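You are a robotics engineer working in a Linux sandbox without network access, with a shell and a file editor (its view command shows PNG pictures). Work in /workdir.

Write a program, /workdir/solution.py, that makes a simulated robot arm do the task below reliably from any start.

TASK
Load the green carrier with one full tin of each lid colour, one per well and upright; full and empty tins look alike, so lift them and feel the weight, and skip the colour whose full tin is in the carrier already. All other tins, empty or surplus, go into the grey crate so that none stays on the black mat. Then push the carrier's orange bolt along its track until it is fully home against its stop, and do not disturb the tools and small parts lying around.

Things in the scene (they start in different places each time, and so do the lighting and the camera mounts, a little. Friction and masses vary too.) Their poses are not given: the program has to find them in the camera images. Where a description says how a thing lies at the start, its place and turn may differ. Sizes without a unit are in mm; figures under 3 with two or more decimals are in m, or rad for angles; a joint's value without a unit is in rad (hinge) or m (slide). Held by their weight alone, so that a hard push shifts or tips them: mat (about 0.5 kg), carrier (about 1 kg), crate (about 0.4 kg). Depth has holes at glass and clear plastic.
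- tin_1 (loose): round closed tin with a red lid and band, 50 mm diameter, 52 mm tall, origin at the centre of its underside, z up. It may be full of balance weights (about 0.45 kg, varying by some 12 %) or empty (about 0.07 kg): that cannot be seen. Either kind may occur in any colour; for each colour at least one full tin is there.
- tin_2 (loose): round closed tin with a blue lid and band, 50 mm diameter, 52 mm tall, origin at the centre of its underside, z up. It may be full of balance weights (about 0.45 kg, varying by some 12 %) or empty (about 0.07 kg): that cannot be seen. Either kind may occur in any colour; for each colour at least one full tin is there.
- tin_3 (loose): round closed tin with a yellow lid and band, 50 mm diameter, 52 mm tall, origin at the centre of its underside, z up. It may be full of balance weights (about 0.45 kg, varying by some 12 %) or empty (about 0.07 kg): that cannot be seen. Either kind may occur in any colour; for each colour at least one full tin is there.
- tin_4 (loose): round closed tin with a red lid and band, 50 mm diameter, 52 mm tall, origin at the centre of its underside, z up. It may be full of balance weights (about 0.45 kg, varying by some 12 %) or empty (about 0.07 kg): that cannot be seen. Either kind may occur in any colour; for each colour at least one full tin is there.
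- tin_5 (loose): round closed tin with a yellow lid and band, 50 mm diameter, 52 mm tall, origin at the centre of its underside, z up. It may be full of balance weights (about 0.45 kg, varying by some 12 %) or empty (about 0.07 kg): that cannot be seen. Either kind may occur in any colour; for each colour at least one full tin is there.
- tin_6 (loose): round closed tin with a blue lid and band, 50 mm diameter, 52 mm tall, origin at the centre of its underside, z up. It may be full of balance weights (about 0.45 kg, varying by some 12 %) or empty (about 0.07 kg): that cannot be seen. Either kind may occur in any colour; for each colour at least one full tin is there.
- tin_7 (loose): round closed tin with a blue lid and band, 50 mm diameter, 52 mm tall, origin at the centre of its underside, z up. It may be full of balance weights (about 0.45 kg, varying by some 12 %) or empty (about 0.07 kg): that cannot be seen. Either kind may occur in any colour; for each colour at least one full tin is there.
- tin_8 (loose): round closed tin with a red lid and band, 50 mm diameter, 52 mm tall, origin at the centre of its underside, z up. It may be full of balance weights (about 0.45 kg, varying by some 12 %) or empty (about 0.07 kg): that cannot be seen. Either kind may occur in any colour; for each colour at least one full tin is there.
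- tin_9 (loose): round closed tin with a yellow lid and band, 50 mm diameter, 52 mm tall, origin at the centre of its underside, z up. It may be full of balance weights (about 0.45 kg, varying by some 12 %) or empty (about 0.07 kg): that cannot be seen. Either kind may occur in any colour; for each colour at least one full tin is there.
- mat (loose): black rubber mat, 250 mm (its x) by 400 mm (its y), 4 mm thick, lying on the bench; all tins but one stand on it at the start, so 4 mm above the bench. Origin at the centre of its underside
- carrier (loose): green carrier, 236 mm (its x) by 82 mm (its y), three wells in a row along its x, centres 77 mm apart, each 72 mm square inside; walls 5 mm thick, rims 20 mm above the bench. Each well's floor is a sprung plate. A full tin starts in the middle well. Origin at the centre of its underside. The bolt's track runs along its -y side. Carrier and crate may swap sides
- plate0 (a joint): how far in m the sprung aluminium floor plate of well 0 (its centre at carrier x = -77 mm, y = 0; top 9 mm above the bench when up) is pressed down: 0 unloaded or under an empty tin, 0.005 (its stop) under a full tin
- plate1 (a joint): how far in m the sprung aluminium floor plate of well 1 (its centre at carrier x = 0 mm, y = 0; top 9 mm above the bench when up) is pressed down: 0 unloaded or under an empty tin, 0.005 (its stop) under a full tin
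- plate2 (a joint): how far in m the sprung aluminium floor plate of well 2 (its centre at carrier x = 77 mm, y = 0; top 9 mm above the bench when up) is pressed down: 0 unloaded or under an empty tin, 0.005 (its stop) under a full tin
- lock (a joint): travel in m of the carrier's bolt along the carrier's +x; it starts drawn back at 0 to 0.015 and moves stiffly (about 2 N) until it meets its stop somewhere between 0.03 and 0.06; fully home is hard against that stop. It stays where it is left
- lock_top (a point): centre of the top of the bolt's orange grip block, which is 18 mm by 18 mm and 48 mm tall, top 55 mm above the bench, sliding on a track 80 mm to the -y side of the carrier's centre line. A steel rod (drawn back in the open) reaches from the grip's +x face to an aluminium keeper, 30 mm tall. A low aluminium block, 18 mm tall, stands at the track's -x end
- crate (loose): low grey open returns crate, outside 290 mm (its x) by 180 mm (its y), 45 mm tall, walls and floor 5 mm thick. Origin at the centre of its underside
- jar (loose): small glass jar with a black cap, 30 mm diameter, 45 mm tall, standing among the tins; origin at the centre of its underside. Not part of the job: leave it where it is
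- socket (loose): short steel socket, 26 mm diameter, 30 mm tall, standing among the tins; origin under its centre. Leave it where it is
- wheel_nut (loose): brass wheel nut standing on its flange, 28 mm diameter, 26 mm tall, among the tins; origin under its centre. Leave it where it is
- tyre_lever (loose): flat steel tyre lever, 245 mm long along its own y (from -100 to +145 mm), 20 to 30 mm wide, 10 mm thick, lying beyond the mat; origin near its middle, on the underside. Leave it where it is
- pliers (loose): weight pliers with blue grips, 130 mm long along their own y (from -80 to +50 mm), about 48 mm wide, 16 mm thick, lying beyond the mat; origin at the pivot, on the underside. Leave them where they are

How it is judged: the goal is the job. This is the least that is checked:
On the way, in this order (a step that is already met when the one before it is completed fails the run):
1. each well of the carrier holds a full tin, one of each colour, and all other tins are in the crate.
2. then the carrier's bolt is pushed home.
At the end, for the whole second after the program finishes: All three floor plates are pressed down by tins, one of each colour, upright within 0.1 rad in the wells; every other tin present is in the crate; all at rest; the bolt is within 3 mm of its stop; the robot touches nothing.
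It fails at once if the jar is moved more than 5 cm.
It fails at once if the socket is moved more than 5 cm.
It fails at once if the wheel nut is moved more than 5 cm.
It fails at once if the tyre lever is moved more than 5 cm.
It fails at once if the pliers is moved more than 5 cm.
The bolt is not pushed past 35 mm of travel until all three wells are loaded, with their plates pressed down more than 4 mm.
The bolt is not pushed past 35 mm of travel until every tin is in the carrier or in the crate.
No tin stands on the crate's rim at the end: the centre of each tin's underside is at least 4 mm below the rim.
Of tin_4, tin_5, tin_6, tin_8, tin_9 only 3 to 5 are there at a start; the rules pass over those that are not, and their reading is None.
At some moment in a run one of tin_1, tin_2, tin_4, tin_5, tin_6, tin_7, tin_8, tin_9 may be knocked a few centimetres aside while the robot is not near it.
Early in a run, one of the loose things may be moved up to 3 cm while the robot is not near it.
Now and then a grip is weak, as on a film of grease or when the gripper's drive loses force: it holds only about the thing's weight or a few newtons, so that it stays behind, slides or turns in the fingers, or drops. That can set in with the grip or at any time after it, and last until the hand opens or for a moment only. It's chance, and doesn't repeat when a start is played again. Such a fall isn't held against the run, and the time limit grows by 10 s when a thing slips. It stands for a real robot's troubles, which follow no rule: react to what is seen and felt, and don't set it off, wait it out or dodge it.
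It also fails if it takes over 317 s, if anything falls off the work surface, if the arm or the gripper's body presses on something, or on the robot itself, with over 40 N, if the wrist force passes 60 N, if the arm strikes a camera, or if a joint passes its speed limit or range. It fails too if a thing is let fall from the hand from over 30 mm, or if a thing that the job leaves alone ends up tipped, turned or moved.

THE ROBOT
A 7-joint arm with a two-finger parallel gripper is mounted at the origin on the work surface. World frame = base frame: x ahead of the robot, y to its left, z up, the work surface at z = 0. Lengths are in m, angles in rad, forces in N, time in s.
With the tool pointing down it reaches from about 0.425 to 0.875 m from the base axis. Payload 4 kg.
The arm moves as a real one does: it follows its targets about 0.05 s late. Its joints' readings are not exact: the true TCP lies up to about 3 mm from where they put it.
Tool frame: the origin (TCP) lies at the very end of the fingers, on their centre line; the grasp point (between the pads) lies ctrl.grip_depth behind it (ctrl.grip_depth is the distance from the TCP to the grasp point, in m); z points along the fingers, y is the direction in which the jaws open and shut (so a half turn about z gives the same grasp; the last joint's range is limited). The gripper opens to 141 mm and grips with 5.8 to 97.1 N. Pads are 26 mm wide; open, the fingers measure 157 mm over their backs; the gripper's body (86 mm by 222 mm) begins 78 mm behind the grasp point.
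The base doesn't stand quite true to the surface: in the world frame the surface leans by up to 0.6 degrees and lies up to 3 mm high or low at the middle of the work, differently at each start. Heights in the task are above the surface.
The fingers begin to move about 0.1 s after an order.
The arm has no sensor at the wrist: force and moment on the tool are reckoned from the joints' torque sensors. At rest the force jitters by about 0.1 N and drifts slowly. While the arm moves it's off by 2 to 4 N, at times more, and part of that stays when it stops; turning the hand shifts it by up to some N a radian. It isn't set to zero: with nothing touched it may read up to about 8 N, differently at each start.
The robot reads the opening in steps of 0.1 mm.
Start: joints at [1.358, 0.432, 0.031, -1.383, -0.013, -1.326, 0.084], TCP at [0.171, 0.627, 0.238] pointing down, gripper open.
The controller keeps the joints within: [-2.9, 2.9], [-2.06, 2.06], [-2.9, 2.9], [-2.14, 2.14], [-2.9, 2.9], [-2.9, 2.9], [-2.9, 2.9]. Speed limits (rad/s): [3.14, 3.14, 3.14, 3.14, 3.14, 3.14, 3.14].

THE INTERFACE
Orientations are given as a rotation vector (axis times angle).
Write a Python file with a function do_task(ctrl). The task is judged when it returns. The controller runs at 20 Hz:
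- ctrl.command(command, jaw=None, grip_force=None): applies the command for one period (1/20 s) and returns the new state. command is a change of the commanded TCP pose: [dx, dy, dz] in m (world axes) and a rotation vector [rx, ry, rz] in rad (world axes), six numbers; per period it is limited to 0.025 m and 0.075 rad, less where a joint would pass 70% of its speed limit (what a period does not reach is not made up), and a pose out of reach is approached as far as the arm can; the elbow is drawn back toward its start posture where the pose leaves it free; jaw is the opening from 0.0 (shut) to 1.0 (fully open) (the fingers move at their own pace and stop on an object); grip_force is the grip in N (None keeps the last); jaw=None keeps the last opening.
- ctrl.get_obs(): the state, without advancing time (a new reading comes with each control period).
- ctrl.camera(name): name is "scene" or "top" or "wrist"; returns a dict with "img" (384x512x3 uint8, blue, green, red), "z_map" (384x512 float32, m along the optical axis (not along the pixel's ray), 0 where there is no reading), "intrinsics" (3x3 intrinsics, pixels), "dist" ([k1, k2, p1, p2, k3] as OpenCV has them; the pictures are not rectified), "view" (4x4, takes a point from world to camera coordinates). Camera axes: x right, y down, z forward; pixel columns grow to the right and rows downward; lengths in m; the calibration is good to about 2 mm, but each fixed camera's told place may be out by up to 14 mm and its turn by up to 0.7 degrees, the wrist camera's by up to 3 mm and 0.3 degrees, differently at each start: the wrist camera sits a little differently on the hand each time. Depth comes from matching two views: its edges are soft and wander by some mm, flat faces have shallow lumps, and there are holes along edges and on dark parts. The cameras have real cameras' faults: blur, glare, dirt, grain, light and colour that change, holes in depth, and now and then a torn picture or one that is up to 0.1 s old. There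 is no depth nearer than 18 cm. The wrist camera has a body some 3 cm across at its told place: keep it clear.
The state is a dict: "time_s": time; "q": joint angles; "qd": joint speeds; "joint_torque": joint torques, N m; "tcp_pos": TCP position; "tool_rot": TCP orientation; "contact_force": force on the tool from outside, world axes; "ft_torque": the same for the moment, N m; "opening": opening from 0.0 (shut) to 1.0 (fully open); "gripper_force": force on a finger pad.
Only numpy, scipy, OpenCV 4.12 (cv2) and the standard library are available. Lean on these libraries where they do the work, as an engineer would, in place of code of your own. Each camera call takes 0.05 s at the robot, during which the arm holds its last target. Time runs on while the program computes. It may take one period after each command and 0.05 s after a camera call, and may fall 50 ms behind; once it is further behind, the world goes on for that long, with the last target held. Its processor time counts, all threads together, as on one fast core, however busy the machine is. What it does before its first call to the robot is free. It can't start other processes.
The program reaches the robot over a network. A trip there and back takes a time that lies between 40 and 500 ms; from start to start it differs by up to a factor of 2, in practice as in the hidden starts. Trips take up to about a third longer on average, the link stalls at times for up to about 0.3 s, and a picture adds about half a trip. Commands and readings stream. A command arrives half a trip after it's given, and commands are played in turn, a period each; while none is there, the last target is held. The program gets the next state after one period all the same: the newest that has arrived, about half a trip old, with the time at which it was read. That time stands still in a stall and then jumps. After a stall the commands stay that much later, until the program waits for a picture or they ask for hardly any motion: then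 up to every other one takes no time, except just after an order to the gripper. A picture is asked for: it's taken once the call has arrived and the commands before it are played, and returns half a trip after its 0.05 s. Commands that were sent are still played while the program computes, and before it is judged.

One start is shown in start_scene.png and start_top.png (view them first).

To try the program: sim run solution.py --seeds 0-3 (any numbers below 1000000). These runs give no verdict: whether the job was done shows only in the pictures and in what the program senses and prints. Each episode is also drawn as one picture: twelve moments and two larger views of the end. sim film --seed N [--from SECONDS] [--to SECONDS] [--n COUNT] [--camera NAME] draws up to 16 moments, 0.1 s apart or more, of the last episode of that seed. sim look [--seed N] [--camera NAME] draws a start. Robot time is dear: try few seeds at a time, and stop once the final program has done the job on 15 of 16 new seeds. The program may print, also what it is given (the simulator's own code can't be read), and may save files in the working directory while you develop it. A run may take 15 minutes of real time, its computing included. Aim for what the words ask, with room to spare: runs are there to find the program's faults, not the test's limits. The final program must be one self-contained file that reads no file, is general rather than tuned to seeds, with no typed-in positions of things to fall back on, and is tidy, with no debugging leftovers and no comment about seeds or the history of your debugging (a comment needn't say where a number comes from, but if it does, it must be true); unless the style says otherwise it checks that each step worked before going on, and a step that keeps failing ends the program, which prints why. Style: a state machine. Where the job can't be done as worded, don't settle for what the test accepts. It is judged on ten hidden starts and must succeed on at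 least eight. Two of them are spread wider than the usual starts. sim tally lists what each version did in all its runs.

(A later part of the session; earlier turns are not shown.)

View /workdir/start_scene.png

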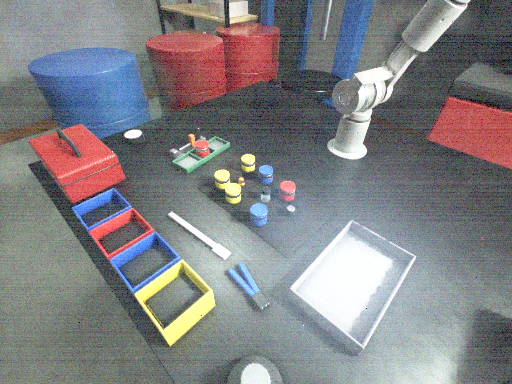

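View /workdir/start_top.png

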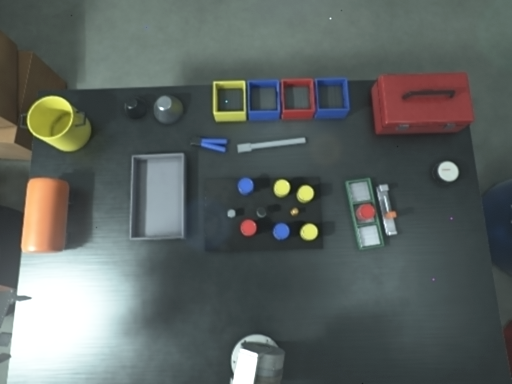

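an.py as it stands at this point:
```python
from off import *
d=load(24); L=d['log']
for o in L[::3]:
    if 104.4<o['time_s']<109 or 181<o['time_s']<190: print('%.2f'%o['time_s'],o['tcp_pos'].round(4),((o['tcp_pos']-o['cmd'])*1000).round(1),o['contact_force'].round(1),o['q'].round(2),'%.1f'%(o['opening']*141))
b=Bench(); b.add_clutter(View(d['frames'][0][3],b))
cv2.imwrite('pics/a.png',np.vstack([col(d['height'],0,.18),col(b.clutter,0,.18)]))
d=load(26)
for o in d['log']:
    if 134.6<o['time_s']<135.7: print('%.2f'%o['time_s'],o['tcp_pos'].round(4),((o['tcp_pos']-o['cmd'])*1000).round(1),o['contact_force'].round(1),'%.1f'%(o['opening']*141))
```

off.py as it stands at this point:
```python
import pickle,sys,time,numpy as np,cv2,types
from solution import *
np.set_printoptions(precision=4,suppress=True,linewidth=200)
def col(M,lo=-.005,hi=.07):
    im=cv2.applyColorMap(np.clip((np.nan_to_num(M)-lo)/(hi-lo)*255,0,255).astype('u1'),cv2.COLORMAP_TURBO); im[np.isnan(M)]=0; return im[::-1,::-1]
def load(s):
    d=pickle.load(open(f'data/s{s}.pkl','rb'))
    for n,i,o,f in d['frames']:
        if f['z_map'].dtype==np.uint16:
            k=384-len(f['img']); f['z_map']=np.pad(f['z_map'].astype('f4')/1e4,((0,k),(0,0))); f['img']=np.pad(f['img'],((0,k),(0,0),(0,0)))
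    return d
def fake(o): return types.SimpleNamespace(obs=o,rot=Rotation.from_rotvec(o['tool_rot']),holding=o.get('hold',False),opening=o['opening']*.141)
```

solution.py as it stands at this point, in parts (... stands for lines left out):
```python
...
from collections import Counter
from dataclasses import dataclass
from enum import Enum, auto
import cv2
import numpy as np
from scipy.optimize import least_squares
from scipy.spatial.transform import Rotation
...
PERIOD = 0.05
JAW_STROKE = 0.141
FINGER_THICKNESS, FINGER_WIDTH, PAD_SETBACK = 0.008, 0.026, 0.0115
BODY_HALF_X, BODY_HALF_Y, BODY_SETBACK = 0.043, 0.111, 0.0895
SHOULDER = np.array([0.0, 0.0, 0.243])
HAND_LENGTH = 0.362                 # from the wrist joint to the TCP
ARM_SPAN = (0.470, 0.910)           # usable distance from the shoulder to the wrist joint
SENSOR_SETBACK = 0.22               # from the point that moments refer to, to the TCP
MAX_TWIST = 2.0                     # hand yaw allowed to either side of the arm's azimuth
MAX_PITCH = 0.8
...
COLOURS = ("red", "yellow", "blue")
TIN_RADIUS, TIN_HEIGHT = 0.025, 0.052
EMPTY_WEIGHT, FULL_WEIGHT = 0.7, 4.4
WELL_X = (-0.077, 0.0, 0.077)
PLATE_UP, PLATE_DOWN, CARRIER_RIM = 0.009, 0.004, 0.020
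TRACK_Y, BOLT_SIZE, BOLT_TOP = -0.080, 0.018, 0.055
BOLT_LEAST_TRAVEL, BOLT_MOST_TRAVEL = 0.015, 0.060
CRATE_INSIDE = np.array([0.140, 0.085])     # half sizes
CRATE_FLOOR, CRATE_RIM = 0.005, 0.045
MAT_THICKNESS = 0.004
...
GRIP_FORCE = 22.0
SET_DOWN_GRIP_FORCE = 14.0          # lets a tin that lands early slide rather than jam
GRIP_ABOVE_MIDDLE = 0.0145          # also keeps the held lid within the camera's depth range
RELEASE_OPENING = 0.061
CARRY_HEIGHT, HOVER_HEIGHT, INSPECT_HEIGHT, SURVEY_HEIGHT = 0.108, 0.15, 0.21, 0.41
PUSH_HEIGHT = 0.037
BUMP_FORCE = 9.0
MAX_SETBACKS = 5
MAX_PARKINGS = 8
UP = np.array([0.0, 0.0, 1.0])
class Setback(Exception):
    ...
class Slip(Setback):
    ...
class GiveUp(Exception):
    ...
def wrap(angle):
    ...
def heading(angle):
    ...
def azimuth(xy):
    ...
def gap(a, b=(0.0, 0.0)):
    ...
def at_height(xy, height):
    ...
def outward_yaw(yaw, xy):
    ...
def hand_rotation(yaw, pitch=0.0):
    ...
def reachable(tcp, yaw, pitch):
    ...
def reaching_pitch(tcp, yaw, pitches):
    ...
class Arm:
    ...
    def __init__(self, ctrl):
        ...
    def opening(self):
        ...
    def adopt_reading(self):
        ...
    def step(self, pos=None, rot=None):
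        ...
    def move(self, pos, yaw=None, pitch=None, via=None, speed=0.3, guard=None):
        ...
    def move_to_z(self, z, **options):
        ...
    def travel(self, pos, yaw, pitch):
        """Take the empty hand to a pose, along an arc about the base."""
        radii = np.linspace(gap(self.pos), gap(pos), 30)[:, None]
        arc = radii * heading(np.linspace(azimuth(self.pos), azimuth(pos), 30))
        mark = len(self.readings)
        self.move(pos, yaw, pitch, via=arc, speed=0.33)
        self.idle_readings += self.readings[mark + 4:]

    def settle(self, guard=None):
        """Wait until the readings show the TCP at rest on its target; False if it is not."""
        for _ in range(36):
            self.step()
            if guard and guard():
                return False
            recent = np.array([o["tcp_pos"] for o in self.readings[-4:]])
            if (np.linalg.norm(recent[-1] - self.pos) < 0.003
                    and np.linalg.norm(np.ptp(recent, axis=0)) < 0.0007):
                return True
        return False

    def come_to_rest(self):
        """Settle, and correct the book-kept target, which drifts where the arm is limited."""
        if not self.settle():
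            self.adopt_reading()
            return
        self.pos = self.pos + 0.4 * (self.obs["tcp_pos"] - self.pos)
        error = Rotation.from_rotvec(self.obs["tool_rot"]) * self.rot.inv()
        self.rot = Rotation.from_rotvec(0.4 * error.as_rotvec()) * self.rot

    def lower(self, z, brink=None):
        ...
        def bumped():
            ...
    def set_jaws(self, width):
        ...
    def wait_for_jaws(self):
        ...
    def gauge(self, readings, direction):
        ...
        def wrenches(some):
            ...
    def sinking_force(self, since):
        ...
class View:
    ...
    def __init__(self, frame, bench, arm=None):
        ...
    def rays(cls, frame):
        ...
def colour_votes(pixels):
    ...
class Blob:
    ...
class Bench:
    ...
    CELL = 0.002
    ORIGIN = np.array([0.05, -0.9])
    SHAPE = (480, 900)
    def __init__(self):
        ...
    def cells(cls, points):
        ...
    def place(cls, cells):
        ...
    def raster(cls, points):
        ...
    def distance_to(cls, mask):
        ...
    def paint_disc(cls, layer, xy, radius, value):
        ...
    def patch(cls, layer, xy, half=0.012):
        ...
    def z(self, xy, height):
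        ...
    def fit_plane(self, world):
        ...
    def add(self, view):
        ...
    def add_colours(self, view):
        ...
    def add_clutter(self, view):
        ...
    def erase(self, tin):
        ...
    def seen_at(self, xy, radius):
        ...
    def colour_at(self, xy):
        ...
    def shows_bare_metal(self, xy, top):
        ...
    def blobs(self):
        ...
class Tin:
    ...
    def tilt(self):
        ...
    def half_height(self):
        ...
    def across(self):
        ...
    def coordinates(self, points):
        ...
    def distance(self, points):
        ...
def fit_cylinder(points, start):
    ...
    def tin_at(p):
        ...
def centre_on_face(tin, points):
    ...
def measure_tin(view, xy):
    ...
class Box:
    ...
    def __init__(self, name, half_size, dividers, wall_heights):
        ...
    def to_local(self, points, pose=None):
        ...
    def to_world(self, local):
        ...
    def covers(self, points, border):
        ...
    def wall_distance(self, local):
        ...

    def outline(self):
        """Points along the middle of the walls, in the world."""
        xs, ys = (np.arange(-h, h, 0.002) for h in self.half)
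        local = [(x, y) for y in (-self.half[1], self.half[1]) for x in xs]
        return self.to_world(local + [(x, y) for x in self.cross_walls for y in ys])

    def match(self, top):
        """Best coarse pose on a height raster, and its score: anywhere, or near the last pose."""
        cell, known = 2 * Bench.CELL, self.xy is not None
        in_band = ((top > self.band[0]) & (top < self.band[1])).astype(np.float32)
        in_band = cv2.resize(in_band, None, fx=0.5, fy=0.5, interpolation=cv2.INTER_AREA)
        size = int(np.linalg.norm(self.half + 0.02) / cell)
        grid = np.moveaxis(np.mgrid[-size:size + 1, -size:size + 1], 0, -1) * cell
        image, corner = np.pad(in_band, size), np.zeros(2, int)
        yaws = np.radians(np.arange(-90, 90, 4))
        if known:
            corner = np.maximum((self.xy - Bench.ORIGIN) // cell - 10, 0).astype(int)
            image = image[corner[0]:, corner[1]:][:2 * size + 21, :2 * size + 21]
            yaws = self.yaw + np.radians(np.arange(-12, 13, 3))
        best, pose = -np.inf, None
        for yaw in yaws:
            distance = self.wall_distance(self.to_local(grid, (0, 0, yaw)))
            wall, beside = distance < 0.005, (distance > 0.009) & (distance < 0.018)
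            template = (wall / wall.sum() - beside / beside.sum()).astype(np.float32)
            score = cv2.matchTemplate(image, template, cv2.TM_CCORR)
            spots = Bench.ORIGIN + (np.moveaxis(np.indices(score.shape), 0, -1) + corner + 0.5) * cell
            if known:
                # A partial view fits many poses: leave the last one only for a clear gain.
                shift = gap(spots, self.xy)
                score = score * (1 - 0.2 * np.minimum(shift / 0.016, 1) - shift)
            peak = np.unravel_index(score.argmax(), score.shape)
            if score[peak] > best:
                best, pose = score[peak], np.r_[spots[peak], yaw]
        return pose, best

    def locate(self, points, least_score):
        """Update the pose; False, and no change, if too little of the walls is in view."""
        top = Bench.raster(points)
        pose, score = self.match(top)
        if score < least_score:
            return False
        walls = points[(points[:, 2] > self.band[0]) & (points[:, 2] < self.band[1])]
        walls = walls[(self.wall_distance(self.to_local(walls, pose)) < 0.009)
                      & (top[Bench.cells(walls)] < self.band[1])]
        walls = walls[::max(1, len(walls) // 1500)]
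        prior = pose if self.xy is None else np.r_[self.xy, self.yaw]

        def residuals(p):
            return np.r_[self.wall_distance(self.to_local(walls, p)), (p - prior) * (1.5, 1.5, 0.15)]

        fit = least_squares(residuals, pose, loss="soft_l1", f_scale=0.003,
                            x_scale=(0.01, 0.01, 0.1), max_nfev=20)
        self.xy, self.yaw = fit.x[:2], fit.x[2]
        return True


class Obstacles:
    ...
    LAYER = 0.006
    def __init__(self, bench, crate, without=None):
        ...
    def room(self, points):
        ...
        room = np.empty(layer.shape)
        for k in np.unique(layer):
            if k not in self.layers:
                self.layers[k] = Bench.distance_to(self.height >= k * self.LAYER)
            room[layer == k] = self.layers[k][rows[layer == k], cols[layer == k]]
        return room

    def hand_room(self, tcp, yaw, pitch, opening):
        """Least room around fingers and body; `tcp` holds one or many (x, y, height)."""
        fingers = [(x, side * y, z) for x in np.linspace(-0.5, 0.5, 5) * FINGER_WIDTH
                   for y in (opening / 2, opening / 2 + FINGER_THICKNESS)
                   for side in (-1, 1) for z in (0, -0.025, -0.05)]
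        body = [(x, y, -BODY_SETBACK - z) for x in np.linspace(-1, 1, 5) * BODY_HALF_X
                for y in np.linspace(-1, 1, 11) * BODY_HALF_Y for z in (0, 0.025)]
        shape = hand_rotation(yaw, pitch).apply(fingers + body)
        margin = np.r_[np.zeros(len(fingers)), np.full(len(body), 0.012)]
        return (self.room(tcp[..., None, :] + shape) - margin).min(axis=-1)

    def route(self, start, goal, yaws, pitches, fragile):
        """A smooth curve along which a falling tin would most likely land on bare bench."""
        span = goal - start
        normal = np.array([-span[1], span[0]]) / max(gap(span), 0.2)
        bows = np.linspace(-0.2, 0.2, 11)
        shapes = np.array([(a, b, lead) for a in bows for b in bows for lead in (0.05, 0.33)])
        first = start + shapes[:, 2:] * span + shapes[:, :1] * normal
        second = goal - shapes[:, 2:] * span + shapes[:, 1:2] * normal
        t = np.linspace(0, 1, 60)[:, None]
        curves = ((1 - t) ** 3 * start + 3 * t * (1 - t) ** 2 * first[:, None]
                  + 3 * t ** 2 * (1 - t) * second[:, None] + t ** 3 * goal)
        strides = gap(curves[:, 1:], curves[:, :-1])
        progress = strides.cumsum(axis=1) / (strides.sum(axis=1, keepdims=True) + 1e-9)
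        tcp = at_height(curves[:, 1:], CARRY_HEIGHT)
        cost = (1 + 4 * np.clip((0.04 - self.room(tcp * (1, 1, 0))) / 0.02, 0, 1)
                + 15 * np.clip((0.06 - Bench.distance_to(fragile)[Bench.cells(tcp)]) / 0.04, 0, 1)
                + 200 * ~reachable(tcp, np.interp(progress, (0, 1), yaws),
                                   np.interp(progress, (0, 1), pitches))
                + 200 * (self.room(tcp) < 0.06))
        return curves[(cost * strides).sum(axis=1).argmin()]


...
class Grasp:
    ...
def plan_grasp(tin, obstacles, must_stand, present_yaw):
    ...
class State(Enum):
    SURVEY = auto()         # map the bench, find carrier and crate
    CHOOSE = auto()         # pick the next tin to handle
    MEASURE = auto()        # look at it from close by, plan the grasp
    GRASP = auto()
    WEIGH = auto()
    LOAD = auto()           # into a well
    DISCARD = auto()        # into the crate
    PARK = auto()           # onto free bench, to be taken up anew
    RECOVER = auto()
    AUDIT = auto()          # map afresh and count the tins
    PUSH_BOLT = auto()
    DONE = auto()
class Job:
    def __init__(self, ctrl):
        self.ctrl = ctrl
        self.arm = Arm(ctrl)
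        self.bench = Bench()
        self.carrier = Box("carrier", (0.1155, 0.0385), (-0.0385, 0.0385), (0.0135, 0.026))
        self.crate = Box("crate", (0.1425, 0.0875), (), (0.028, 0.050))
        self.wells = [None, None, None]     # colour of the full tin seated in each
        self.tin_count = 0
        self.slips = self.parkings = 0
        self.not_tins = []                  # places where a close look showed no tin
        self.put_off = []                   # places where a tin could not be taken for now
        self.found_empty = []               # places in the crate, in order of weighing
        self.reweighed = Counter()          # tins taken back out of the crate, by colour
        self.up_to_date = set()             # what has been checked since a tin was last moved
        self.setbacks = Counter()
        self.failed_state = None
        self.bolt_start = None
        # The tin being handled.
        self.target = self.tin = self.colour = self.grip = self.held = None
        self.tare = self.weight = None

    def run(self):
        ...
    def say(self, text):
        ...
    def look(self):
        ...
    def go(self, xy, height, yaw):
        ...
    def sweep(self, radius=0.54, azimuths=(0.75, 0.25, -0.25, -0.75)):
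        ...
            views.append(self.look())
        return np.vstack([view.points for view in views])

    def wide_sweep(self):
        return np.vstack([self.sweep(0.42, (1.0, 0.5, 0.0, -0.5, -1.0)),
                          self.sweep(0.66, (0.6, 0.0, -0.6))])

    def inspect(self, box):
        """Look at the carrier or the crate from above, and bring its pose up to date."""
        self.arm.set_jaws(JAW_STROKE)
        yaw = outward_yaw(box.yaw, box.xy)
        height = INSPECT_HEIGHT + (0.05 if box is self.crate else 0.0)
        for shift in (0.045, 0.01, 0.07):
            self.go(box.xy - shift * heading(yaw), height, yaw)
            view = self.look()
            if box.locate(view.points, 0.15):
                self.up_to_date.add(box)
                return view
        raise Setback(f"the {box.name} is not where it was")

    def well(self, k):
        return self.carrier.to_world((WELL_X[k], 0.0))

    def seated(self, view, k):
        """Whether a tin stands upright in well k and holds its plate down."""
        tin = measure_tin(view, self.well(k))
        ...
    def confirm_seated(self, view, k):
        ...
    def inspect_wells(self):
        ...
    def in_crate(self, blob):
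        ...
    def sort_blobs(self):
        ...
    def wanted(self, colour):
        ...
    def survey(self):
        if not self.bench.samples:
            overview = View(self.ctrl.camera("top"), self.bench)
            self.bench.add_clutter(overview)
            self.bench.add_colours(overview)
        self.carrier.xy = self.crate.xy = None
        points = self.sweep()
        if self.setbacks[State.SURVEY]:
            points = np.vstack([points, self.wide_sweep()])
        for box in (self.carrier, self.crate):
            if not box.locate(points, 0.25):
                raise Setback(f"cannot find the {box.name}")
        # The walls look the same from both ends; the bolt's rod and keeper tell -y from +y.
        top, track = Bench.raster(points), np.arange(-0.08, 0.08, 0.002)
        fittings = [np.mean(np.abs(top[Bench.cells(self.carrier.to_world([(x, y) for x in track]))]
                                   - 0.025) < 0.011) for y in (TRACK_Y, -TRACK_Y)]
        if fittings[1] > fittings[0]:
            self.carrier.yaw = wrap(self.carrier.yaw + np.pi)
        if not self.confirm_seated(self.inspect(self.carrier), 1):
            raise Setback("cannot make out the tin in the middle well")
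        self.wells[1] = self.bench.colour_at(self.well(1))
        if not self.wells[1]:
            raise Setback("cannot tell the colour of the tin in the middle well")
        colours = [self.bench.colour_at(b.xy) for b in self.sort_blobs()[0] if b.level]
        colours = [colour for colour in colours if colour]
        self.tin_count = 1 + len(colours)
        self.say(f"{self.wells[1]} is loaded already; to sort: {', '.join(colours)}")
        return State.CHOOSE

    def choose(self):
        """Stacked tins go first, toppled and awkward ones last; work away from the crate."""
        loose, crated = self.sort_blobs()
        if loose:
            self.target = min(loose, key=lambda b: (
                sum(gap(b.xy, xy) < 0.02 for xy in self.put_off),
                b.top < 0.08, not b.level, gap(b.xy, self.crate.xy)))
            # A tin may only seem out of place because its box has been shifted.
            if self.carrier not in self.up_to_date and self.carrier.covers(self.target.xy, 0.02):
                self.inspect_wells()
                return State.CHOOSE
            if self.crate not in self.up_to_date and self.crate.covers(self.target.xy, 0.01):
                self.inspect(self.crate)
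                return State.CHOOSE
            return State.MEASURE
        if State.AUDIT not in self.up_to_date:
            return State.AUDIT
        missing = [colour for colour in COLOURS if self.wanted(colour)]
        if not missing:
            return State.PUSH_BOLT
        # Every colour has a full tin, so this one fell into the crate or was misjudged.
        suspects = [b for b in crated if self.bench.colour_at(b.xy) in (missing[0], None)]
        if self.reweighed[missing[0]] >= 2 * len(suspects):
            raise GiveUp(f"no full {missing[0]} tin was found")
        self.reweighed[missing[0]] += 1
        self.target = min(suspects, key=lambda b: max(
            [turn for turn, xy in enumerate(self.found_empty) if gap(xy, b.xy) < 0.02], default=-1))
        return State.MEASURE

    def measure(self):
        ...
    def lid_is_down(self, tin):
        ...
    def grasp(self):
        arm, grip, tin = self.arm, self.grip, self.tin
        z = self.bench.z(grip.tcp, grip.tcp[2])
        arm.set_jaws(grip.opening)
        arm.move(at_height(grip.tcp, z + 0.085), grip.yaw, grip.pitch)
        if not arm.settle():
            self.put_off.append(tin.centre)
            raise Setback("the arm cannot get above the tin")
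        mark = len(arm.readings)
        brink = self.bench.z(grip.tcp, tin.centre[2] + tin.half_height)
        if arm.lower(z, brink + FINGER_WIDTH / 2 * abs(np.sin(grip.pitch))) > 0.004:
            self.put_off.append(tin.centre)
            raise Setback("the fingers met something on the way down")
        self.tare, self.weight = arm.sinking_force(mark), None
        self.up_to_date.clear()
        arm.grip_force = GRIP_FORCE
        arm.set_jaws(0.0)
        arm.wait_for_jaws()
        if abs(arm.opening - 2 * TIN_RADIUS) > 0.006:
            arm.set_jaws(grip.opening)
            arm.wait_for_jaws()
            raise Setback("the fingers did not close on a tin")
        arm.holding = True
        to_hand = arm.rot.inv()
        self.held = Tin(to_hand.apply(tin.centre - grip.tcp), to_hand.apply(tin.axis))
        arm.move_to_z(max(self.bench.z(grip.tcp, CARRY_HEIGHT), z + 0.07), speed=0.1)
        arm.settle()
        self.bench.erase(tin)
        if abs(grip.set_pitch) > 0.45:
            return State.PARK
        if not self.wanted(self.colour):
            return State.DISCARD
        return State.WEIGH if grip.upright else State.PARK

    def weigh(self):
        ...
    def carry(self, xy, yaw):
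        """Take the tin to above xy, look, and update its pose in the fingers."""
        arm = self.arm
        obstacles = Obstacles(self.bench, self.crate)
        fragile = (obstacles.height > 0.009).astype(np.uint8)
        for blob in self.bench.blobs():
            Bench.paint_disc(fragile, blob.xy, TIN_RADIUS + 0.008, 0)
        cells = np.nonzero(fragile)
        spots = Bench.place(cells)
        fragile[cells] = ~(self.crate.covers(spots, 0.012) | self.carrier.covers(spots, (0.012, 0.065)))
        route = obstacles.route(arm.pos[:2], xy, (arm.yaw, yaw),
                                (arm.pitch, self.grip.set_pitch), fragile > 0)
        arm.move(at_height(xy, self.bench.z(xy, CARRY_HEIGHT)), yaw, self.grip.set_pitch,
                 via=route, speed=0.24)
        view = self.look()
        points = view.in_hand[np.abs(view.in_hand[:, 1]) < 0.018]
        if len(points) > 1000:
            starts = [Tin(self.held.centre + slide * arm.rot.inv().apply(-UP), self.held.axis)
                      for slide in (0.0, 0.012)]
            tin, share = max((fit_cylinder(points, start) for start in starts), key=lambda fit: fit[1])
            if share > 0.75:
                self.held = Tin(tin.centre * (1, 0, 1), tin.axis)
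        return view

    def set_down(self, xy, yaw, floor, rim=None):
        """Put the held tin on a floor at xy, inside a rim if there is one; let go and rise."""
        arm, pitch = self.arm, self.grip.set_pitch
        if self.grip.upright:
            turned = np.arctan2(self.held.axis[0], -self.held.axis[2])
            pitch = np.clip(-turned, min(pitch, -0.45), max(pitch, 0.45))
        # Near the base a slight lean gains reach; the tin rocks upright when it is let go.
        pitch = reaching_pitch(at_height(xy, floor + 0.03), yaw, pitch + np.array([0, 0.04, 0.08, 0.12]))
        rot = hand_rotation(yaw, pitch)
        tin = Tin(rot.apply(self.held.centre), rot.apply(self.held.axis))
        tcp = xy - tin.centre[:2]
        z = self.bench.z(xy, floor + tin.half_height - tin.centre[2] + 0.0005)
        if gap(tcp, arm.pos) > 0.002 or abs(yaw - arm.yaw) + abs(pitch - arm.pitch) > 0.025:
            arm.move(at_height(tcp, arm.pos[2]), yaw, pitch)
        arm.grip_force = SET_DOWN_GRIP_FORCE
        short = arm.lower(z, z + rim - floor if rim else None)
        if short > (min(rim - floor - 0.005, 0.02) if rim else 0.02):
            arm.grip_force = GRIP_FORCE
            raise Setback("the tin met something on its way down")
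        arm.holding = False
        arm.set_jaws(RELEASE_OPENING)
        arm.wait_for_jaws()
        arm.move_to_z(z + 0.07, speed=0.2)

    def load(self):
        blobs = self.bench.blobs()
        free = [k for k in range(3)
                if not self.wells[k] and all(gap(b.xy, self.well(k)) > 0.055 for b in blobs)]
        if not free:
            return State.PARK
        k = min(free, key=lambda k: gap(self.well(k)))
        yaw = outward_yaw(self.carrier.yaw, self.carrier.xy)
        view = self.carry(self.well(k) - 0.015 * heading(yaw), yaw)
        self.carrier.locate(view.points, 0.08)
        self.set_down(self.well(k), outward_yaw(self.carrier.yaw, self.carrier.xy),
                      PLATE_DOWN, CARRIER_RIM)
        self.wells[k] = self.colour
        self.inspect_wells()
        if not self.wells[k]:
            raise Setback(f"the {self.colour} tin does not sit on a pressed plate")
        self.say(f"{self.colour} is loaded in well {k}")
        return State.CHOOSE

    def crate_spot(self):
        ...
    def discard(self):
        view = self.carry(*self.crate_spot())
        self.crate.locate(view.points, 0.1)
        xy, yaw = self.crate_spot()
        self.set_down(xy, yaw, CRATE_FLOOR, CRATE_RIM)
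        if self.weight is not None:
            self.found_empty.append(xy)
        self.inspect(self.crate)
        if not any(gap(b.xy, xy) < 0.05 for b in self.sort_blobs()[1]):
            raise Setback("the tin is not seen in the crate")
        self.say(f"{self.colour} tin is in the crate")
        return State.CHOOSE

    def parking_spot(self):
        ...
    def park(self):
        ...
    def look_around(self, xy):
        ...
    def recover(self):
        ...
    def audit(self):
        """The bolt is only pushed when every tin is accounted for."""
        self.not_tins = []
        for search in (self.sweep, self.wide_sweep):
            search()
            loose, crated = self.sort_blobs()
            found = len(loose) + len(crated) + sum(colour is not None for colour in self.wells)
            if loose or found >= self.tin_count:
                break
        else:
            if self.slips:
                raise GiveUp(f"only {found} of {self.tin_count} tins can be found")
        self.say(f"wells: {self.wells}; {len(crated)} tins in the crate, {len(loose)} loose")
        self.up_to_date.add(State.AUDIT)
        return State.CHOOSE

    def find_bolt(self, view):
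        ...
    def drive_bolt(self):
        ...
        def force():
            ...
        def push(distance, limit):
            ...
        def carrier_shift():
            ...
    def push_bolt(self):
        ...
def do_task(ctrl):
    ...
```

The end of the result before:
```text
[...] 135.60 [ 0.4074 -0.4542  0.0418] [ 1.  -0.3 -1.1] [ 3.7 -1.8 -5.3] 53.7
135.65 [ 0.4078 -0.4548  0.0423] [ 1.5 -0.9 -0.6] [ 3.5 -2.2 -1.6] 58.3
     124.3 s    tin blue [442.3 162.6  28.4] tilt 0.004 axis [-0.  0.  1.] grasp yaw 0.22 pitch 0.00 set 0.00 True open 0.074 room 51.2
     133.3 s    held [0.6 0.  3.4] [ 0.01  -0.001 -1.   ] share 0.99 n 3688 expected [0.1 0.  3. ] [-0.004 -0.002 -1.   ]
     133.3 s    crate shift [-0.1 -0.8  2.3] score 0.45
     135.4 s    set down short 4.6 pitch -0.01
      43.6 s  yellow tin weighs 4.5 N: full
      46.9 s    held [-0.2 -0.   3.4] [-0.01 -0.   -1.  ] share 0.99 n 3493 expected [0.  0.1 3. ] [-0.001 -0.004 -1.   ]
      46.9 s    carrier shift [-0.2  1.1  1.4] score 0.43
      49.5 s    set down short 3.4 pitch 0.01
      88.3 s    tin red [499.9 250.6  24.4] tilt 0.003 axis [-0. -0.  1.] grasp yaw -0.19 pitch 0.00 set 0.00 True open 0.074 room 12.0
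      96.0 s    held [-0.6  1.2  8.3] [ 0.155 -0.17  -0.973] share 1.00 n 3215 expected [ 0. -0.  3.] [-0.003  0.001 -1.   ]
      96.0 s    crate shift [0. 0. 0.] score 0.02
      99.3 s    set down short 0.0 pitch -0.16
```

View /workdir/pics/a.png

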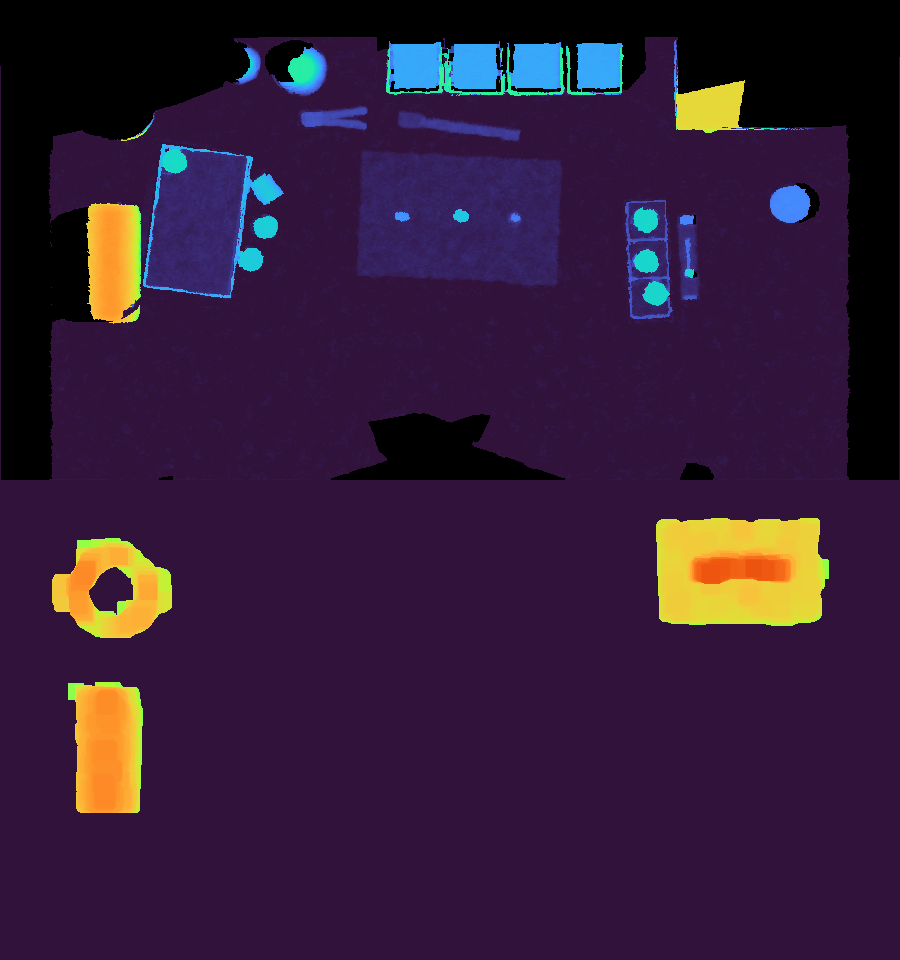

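```bash
cd /workdir; sim film --seed 24 --from 88 --to 96 --n 16 --camera scene; cat > an.py <<'E'
from off import *
d=load(24); L=d['log']
for o in L[::2]:
    if 90<o['time_s']<96: print('%.2f'%o['time_s'],o['tcp_pos'].round(4),((o['tcp_pos']-o['cmd'])*1000).round(1),o['contact_force'].round(1),'%.1f %.1f'%(o['opening']*141,o['gripper_force']))
E
python3 an.py
```

View /workdir/pics/part_7_24.png

```text
picture: /workdir/pics/part_7_24.png
90.03 [0.4995 0.25   0.1156] [-0.4 -0.6 -0.1] [ 2.  -0.1  1.5] 74.0 0.0
90.12 [0.5002 0.2504 0.1155] [ 0.3 -0.2  2.4] [ 1.2 -0.6  2.4] 74.0 0.0
90.22 [0.5021 0.2514 0.1149] [2.2 0.8 6.5] [-0.5  1.   1.3] 74.0 0.0
90.33 [0.5021 0.2513 0.1102] [2.2 0.7 8.6] [-0.3 -0.8  2.3] 74.0 0.0
90.42 [0.5014 0.2507 0.1026] [1.5 0.1 9.4] [0.2 0.3 1.5] 74.0 0.0
90.53 [0.5009 0.2502 0.0936] [ 1.  -0.4  9.6] [1.4 0.2 1.3] 74.0 0.0
90.62 [0.5006 0.2497 0.084 ] [ 0.7 -0.8  9.2] [ 0.8 -0.3 -0.3] 74.0 0.0
90.72 [0.5004 0.2496 0.0745] [ 0.5 -1.   8.1] [-0.   0.2  1.3] 74.0 0.0
90.83 [0.5001 0.2497 0.066 ] [ 0.2 -0.9  6.4] [2.1 0.1 1.3] 74.0 0.0
90.92 [0.5    0.2497 0.0593] [ 0.1 -0.8  4.3] [2.4 1.6 2.9] 74.0 0.0
91.03 [0.5    0.2498 0.0546] [ 0.1 -0.8  2.2] [0.6 1.5 2. ] 74.0 0.0
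91.12 [0.5    0.2498 0.0522] [ 0.1 -0.7  0.6] [0.7 0.1 3.5] 74.0 0.0
91.22 [0.5    0.2499 0.0515] [ 0.1 -0.6 -0.1] [0.7 0.2 4.1] 74.0 0.0
91.33 [0.5    0.2501 0.0514] [ 0.1 -0.5 -0.1] [ 1.2 -0.   4.3] 74.0 0.0
91.42 [0.4999 0.2501 0.0513] [ 0.  -0.5  0.2] [0.4 0.2 4.5] 74.0 0.0
91.53 [0.4999 0.2502 0.0511] [ 0.  -0.4  2. ] [ 0.4 -0.4  4.4] 74.0 0.0
91.62 [0.5    0.2503 0.0491] [ 0.1 -0.3  3.9] [0.8 0.1 4.5] 74.0 0.0
91.72 [0.5    0.2502 0.0451] [ 0.1 -0.4  4.8] [-0.6  0.3  2.6] 74.0 0.0
91.83 [0.4999 0.2501 0.04  ] [-0.  -0.5  4.3] [ 1.5 -1.3  3.2] 74.0 0.0
91.92 [0.4998 0.2499 0.0353] [-0.1 -0.7  2.7] [ 0.7 -0.5  3.8] 74.0 0.0
92.03 [0.4998 0.2499 0.0323] [-0.1 -0.7  0.8] [ 1.9 -1.1  3.6] 74.0 0.0
92.12 [0.4998 0.2499 0.0313] [-0.1 -0.7 -0.2] [ 2.1 -1.6  3.2] 74.0 0.0
92.22 [0.4999 0.25   0.0312] [ 0.  -0.6 -0.3] [ 2.1 -1.4  3.2] 74.0 0.0
92.33 [0.5    0.25   0.0312] [ 0.1 -0.6 -0.3] [ 2.1 -1.4  2.7] 74.0 0.0
92.42 [0.5    0.25   0.0312] [ 0.1 -0.6 -0.3] [ 2.2 -1.5  2.8] 71.7 0.0
92.53 [0.5    0.25   0.0312] [ 0.1 -0.6 -0.3] [ 2.3 -1.4  3.1] 59.7 0.0
92.62 [0.5002 0.2505 0.0312] [ 0.3 -0.1 -0.3] [2.7 0.1 6. ] 55.3 22.0
92.72 [0.5001 0.2505 0.0312] [ 0.2 -0.1 -0.3] [ 1.8 -0.   5.9] 55.2 22.0
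92.83 [0.5001 0.2505 0.0312] [ 0.2 -0.1 -1.3] [1.7 0.7 5.9] 55.3 22.0
92.92 [0.5    0.2505 0.0312] [ 0.1 -0.1 -4.5] [3.  2.3 4.9] 55.3 22.0
93.03 [0.4973 0.2494 0.0317] [-2.6 -1.2 -9.8] [ 1.9  2.6 -7.3] 55.0 22.0
93.12 [0.4944 0.2471 0.0365] [ -5.5  -3.5 -13.5] [  2.6   1.3 -11.2] 54.8 22.0
93.22 [0.4942 0.2465 0.0457] [ -5.7  -4.1 -14.7] [  1.4  -0.  -12.9] 55.2 22.1
93.33 [0.4963 0.2479 0.0576] [ -3.7  -2.7 -14.2] [  2.6   2.1 -11.5] 55.7 22.1
93.42 [0.4982 0.2493 0.0706] [ -1.7  -1.3 -12.7] [  1.8   0.9 -13.6] 56.1 22.1
93.53 [0.4992 0.2493 0.0829] [ -0.7  -1.3 -10.8] [  0.8   2.2 -10. ] 56.5 22.1
93.62 [0.4996 0.2491 0.0936] [-0.3 -1.5 -8.5] [  2.3   0.7 -12.2] 56.7 22.1
93.72 [0.5    0.2494 0.1022] [ 0.1 -1.2 -5.7] [  1.6   1.4 -10.9] 56.9 22.0
93.83 [0.5001 0.2495 0.1081] [ 0.2 -1.1 -3. ] [  1.2   1.  -10.8] 57.0 22.0
93.92 [0.5001 0.2494 0.1111] [ 0.2 -1.2 -1. ] [  1.3   0.8 -11.2] 57.0 22.1
94.03 [0.5    0.2493 0.112 ] [ 0.1 -1.3 -0.2] [  1.7   0.2 -12.2] 57.0 22.0
94.12 [0.5    0.2492 0.1119] [ 0.1 -1.3 -0.2] [  1.7   0.2 -12.8] 57.0 22.1
94.22 [0.5    0.2492 0.112 ] [ 0.1 -2.3 -0.2] [  2.    0.2 -12.7] 57.0 22.0
94.33 [0.5001 0.2494 0.1122] [-0.4 -7.4 -0. ] [  1.3  -0.8 -13. ] 57.0 22.0
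94.42 [0.5022 0.2511 0.114 ] [  0.1 -17.5   1.7] [  0.3  -4.3 -10.7] 57.0 22.0
94.53 [0.5058 0.2604 0.1152] [  1.4 -26.3   2.7] [ 1.  -3.9 -8.6] 57.2 22.0
94.62 [0.507  0.2826 0.1145] [  0.2 -27.    1.9] [ 3.3 -3.3 -9. ] 57.9 22.0
94.72 [0.507  0.3115 0.1139] [ -1.6 -23.4   1. ] [ -0.9  -1.1 -11.4] 58.7 21.9
94.83 [0.5081 0.3378 0.114 ] [ -0.8 -21.6   0.9] [ 3.8 -0.7 -8.3] 58.9 21.9
94.92 [0.5094 0.3613 0.1142] [  2.5 -19.    0.9] [ 1.6 -2.  -9.6] 58.4 22.0
95.03 [0.5068 0.3829 0.1143] [  4.6 -11.7   0.9] [ 2.5 -0.1 -9.4] 57.9 21.9
95.12 [0.5025 0.3999 0.1143] [ 6.1 -0.7  0.7] [ 4.7  2.  -8.8] 57.4 21.9
95.22 [0.4935 0.407  0.1141] [-0.4  5.5  0.5] [ 0.5  3.8 -9.7] 57.1 21.9
95.33 [0.4914 0.4057 0.1127] [-2.4  4.1 -0.8] [  2.8   2.  -11.4] 57.0 21.9
95.42 [0.4913 0.4046 0.1124] [-2.4  3.  -1.2] [ 2.9  2.2 -9.3] 57.0 21.9
95.53 [0.4922 0.403  0.1121] [-1.6  1.4 -1.5] [ 2.3  1.9 -8.6] 57.0 21.9
95.62 [0.4928 0.402  0.1123] [-0.9  0.4 -1.3] [ 1.4  2.2 -7.7] 57.0 21.9
95.72 [0.4933 0.4013 0.1127] [-0.4 -0.2 -0.8] [ 0.9  3.  -8. ] 57.0 21.9
95.83 [0.4936 0.4008 0.1131] [-0.1 -0.7 -0.5] [ 1.1  3.6 -7.9] 57.0 21.9
95.92 [0.4939 0.4005 0.1133] [ 0.2 -1.1 -0.3] [ 1.4  3.7 -7.9] 57.0 21.9
```

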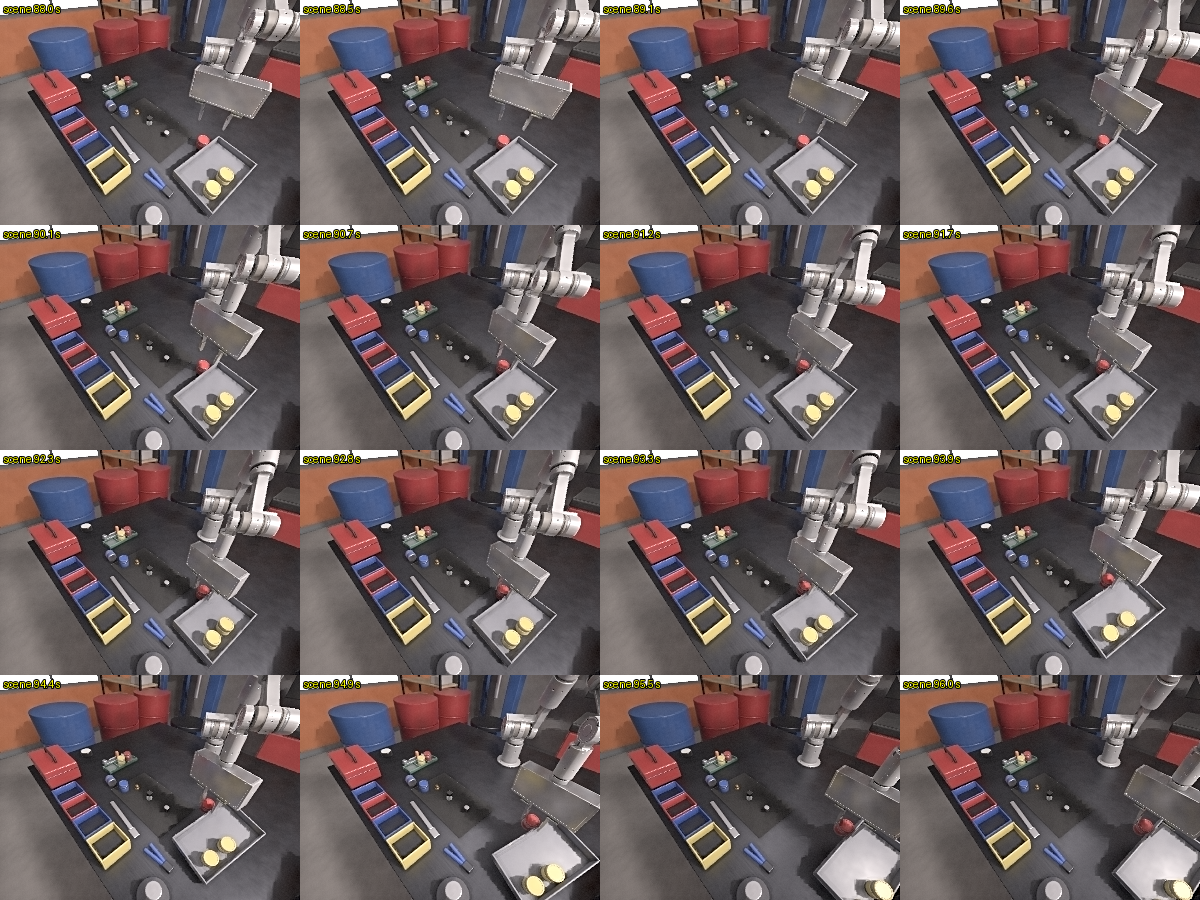

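```bash
cd /workdir; cat > ed.py <<'E'
s=open('work.py').read()
def rep(a,b):
    global s
    assert s.count(a)==1,(s.count(a),a)
    s=s.replace(a,b)
def between(a,b,new):
    global s
    i=s.index(a); j=s.index(b,i); s=s[:i]+new+s[j:]
def save(): open('work.py','w').write(s)
E
python3 - <<'E'
from ed import *
between("    def settle(self","    def come_to_rest",'''    def settle(self, guard=None):
        """Wait until the TCP rests on its target, or at least sways about it; else False."""
        for _ in range(45):
            self.step()
            if guard and guard():
                return False
            recent = np.array([o["tcp_pos"] for o in self.readings[-4:]])
            if (np.linalg.norm(recent[-1] - self.pos) < 0.003
                    and np.linalg.norm(np.ptp(recent, axis=0)) < 0.0007):
                return True
        middle = np.mean([o["tcp_pos"] for o in self.readings[-20:]], axis=0)
        return np.linalg.norm(middle - self.pos) < 0.003

''')
between("    def hand_room(self","    def route(",'''    def hand_room(self, tcp, yaw, pitch, opening):
        """Least room around fingers and body; `tcp` holds one or many (x, y, height).

        There is none if the closing fingers would pinch something against the tin.
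        """
        def fingers(ys):
            return [(x, side * y, z) for x in np.linspace(-0.5, 0.5, 5) * FINGER_WIDTH
                    for y in ys for side in (-1, 1) for z in (0, -0.025, -0.05)]

        def least(shape):
            return self.room(tcp[..., None, :] + hand_rotation(yaw, pitch).apply(shape)).min(axis=-1)

        body = [(x, y, -BODY_SETBACK - z) for x in np.linspace(-1, 1, 5) * BODY_HALF_X
                for y in np.linspace(-1, 1, 11) * BODY_HALF_Y for z in (0, 0.025)]
        room = np.minimum(least(fingers([opening / 2, opening / 2 + FINGER_THICKNESS])),
                          least(body) - 0.012)
        closing = least(fingers(np.arange(TIN_RADIUS + 0.001, opening / 2, 0.004)))
        return np.where(closing > 0.003, room, 0.0)

''')
rep("        if abs(arm.opening - 2 * TIN_RADIUS) > 0.006:","        if abs(arm.opening - 2 * TIN_RADIUS) > 0.0025:")
rep('''            raise Setback("the fingers did not close on a tin")''','''            self.put_off.append(tin.centre)
            raise Setback("the fingers did not close on a tin alone")''')
between("    def inspect(self, box)","    def well(self",'''    def find(self, box, points):
        """Locate a box anywhere among the points."""
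        if not box.locate(points, 0.3, anywhere=True):
            raise Setback(f"cannot find the {box.name}")
        if box is self.carrier:
            # The walls look the same from both ends; the bolt's rod and keeper tell -y from +y.
            top, track = Bench.raster(points), np.arange(-0.08, 0.08, 0.002)
            sides = [top[Bench.cells(box.to_world([(x, y) for x in track]))] for y in (TRACK_Y, -TRACK_Y)]
            fittings = [np.sum((side > 0.014) & (side < 0.036)) for side in sides]
            box.yaw = wrap(box.yaw + np.pi * (fittings[1] > fittings[0]))

    def inspect(self, box):
        """Look at the carrier or the crate from above, and bring its pose up to date."""
        self.arm.set_jaws(JAW_STROKE)
        height = INSPECT_HEIGHT + (0.05 if box is self.crate else 0.0)
        for attempt, shift in enumerate((0.045, 0.015, 0.045)):
            if attempt == 2:
                self.find(box, self.sweep())
            yaw = outward_yaw(box.yaw, box.xy)
            self.go(box.xy - shift * heading(yaw), height, yaw)
            view = self.look()
            if box.locate(view.points, 0.33):
                self.say(f"  inspect {box.name} score {box.score:.2f} {np.round(box.xy*1000,1)} {box.yaw:.3f}")  # DEV
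                self.up_to_date.add(box)
                self.in_doubt.discard(box)
                return view
        raise Setback(f"cannot make out the {box.name}")

    def confirm_below(self, box, view):
        """Update a box's pose from the partial view past the held tin."""
        before = np.r_[box.xy, box.yaw]  # DEV
        if not box.locate(view.points, 0.08):
            self.in_doubt.add(box)
            raise Setback(f"the {box.name} is not seen below the tin")
        self.say(f"  {box.name} shift {np.round((np.r_[box.xy, box.yaw]-before)*1000,1)} score {box.score:.2f}")  # DEV

''')
between("        self.carrier.xy = self.crate.xy = None\n        points","        if not self.confirm_seated(self.inspect",'''        points = self.sweep()
        if self.setbacks[State.SURVEY]:
            points = np.vstack([points, self.wide_sweep()])
        self.find(self.carrier, points)
        self.find(self.crate, points)
        self.say(f"  carrier {self.carrier.xy} {self.carrier.yaw:.3f} {self.carrier.score:.2f} crate {self.crate.xy} {self.crate.yaw:.3f} {self.crate.score:.2f}")  # DEV
''')
rep('''        self.setbacks = Counter()
''','''        self.in_doubt = set()               # boxes that were not as expected
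        self.setbacks = Counter()
''')
rep('''        loose, crated = self.sort_blobs()
        if loose:
''','''        for box in list(self.in_doubt):
            self.inspect(box)
        loose, crated = self.sort_blobs()
        if loose:
''')
between("        view = self.carry(self.well(k)","        self.set_down(self.well(k)",'''        self.confirm_below(self.carrier, self.carry(self.well(k) - 0.015 * heading(yaw), yaw))
''')
between("        view = self.carry(*self.crate_spot())","        xy, yaw = self.crate_spot()",'''        self.confirm_below(self.crate, self.carry(*self.crate_spot()))
''')
rep('''            arm.grip_force = GRIP_FORCE
            raise Setback("the tin met''','''            arm.grip_force = GRIP_FORCE
            self.in_doubt.update((self.carrier, self.crate))
            raise Setback("the tin met''')
rep('''    def match(self, top):
        """Best coarse pose on a height raster, and its score: anywhere, or near the last pose."""
        cell, known = 2 * Bench.CELL, self.xy is not None
''','''    def match(self, top, anywhere):
        """Best coarse pose on a height raster, and its score: anywhere, or near the last pose."""
        cell = 2 * Bench.CELL
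''')
rep("        if known:\n            corner","        if not anywhere:\n            corner")
rep("            if known:\n","            if not anywhere:\n")
rep("def locate(self, points, least_score):","def locate(self, points, least_score, anywhere=False):")
rep("self.match(top)","self.match(top, anywhere)")
rep("prior = pose if self.xy is None else","prior = pose if anywhere else")
rep("via=route, speed=0.24)","via=route, speed=0.22)")
save()
E
grep -v '# DEV$' work.py > solution.py; sed -i 's/from solution import/from work import/' off.py; cat > an.py <<'E'
from off import *
import copy
rng=np.random.default_rng(0)
for s in (25,26):
    d=load(s); b=Bench(); V=[]
    for n,i,o,f in d['frames']:
        if n!='wrist': continue
        v=View(f,b,fake(o)); b.add(v); V.append((o,v))
    for name,mk in (('crate',lambda:Box("crate", (0.1425, 0.0875), (), (0.028, 0.050))),('carrier',lambda:Box("carrier", (0.1155, 0.0385), (-0.0385, 0.0385), (0.0135, 0.026)))):
        ref=mk(); ref.locate(np.vstack([v.points for o,v in V[:4]]),.2,True); print(s,name)
        for o,v in V[4:]:
            if gap(o['tcp_pos'],ref.xy)<.13 and .1<o['tcp_pos'][2]<.3 and (o['hold'] or o['time_s']<70):
                E=[];S=[]
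                for a in np.arange(8)*np.pi/4:
                    x=copy.deepcopy(ref); x.xy=x.xy+.03*heading(a); x.yaw+=rng.uniform(-.05,.05); x.locate(v.points,0); E.append(gap(x.xy,ref.xy)*1000); S.append(x.score)
                print('  %.0f'%o['time_s'],o['hold'],ref.to_local(o['tcp_pos']).round(2),np.round(E),'%.2f'%min(S))
E
python3 an.py
```

```text
25 crate
  108 True [ 0.09 -0.04] [3. 3. 3. 3. 3. 3. 3. 3.] 0.22
  138 True [-0.09 -0.04] [22.  8.  2. 21. 30. 22.  2.  8.] 0.26
  157 True [-0.09  0.04] [24. 22.  0. 21. 30. 21.  0. 22.] 0.26
  178 True [0.01 0.04] [0. 0. 0. 0. 0. 0. 0. 0.] 0.31
25 carrier
  16 False [-0.04 -0.01] [2. 2. 2. 2. 2. 2. 2. 2.] 0.45
  45 True [-0.09  0.  ] [2. 2. 2. 2. 2. 2. 2. 2.] 0.30
  50 False [-0.04  0.  ] [2. 2. 2. 2. 2. 2. 2. 2.] 0.43
  78 True [0.06 0.  ] [1. 1. 1. 1. 1. 1. 1. 1.] 0.14
26 crate
  42 True [ 0.09 -0.04] [5. 5. 5. 5. 5. 5. 5. 5.] 0.25
  49 False [-0.04 -0.  ] [3. 3. 3. 3. 3. 3. 3. 3.] 0.57
  102 True [-0.09 -0.04] [ 6.  6.  6.  6. 30.  6.  6.  6.] 0.28
  133 True [ 0.   -0.04] [4. 4. 4. 4. 4. 4. 4. 4.] 0.35
  150 True [0.   0.04] [2. 2. 2. 2. 2. 2. 2. 2.] 0.35
  226 True [0.   0.04] [1. 1. 1. 1. 1. 1. 1. 1.] 0.34
26 carrier
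  16 False [-0.05 -0.01] [2. 2. 2. 2. 2. 2. 2. 2.] 0.42
  75 True [-0.09  0.  ] [3. 3. 3. 3. 3. 3. 3. 3.] 0.31
  208 True [0.06 0.  ] [3. 3. 3. 3. 3. 3. 3. 3.] 0.13
```

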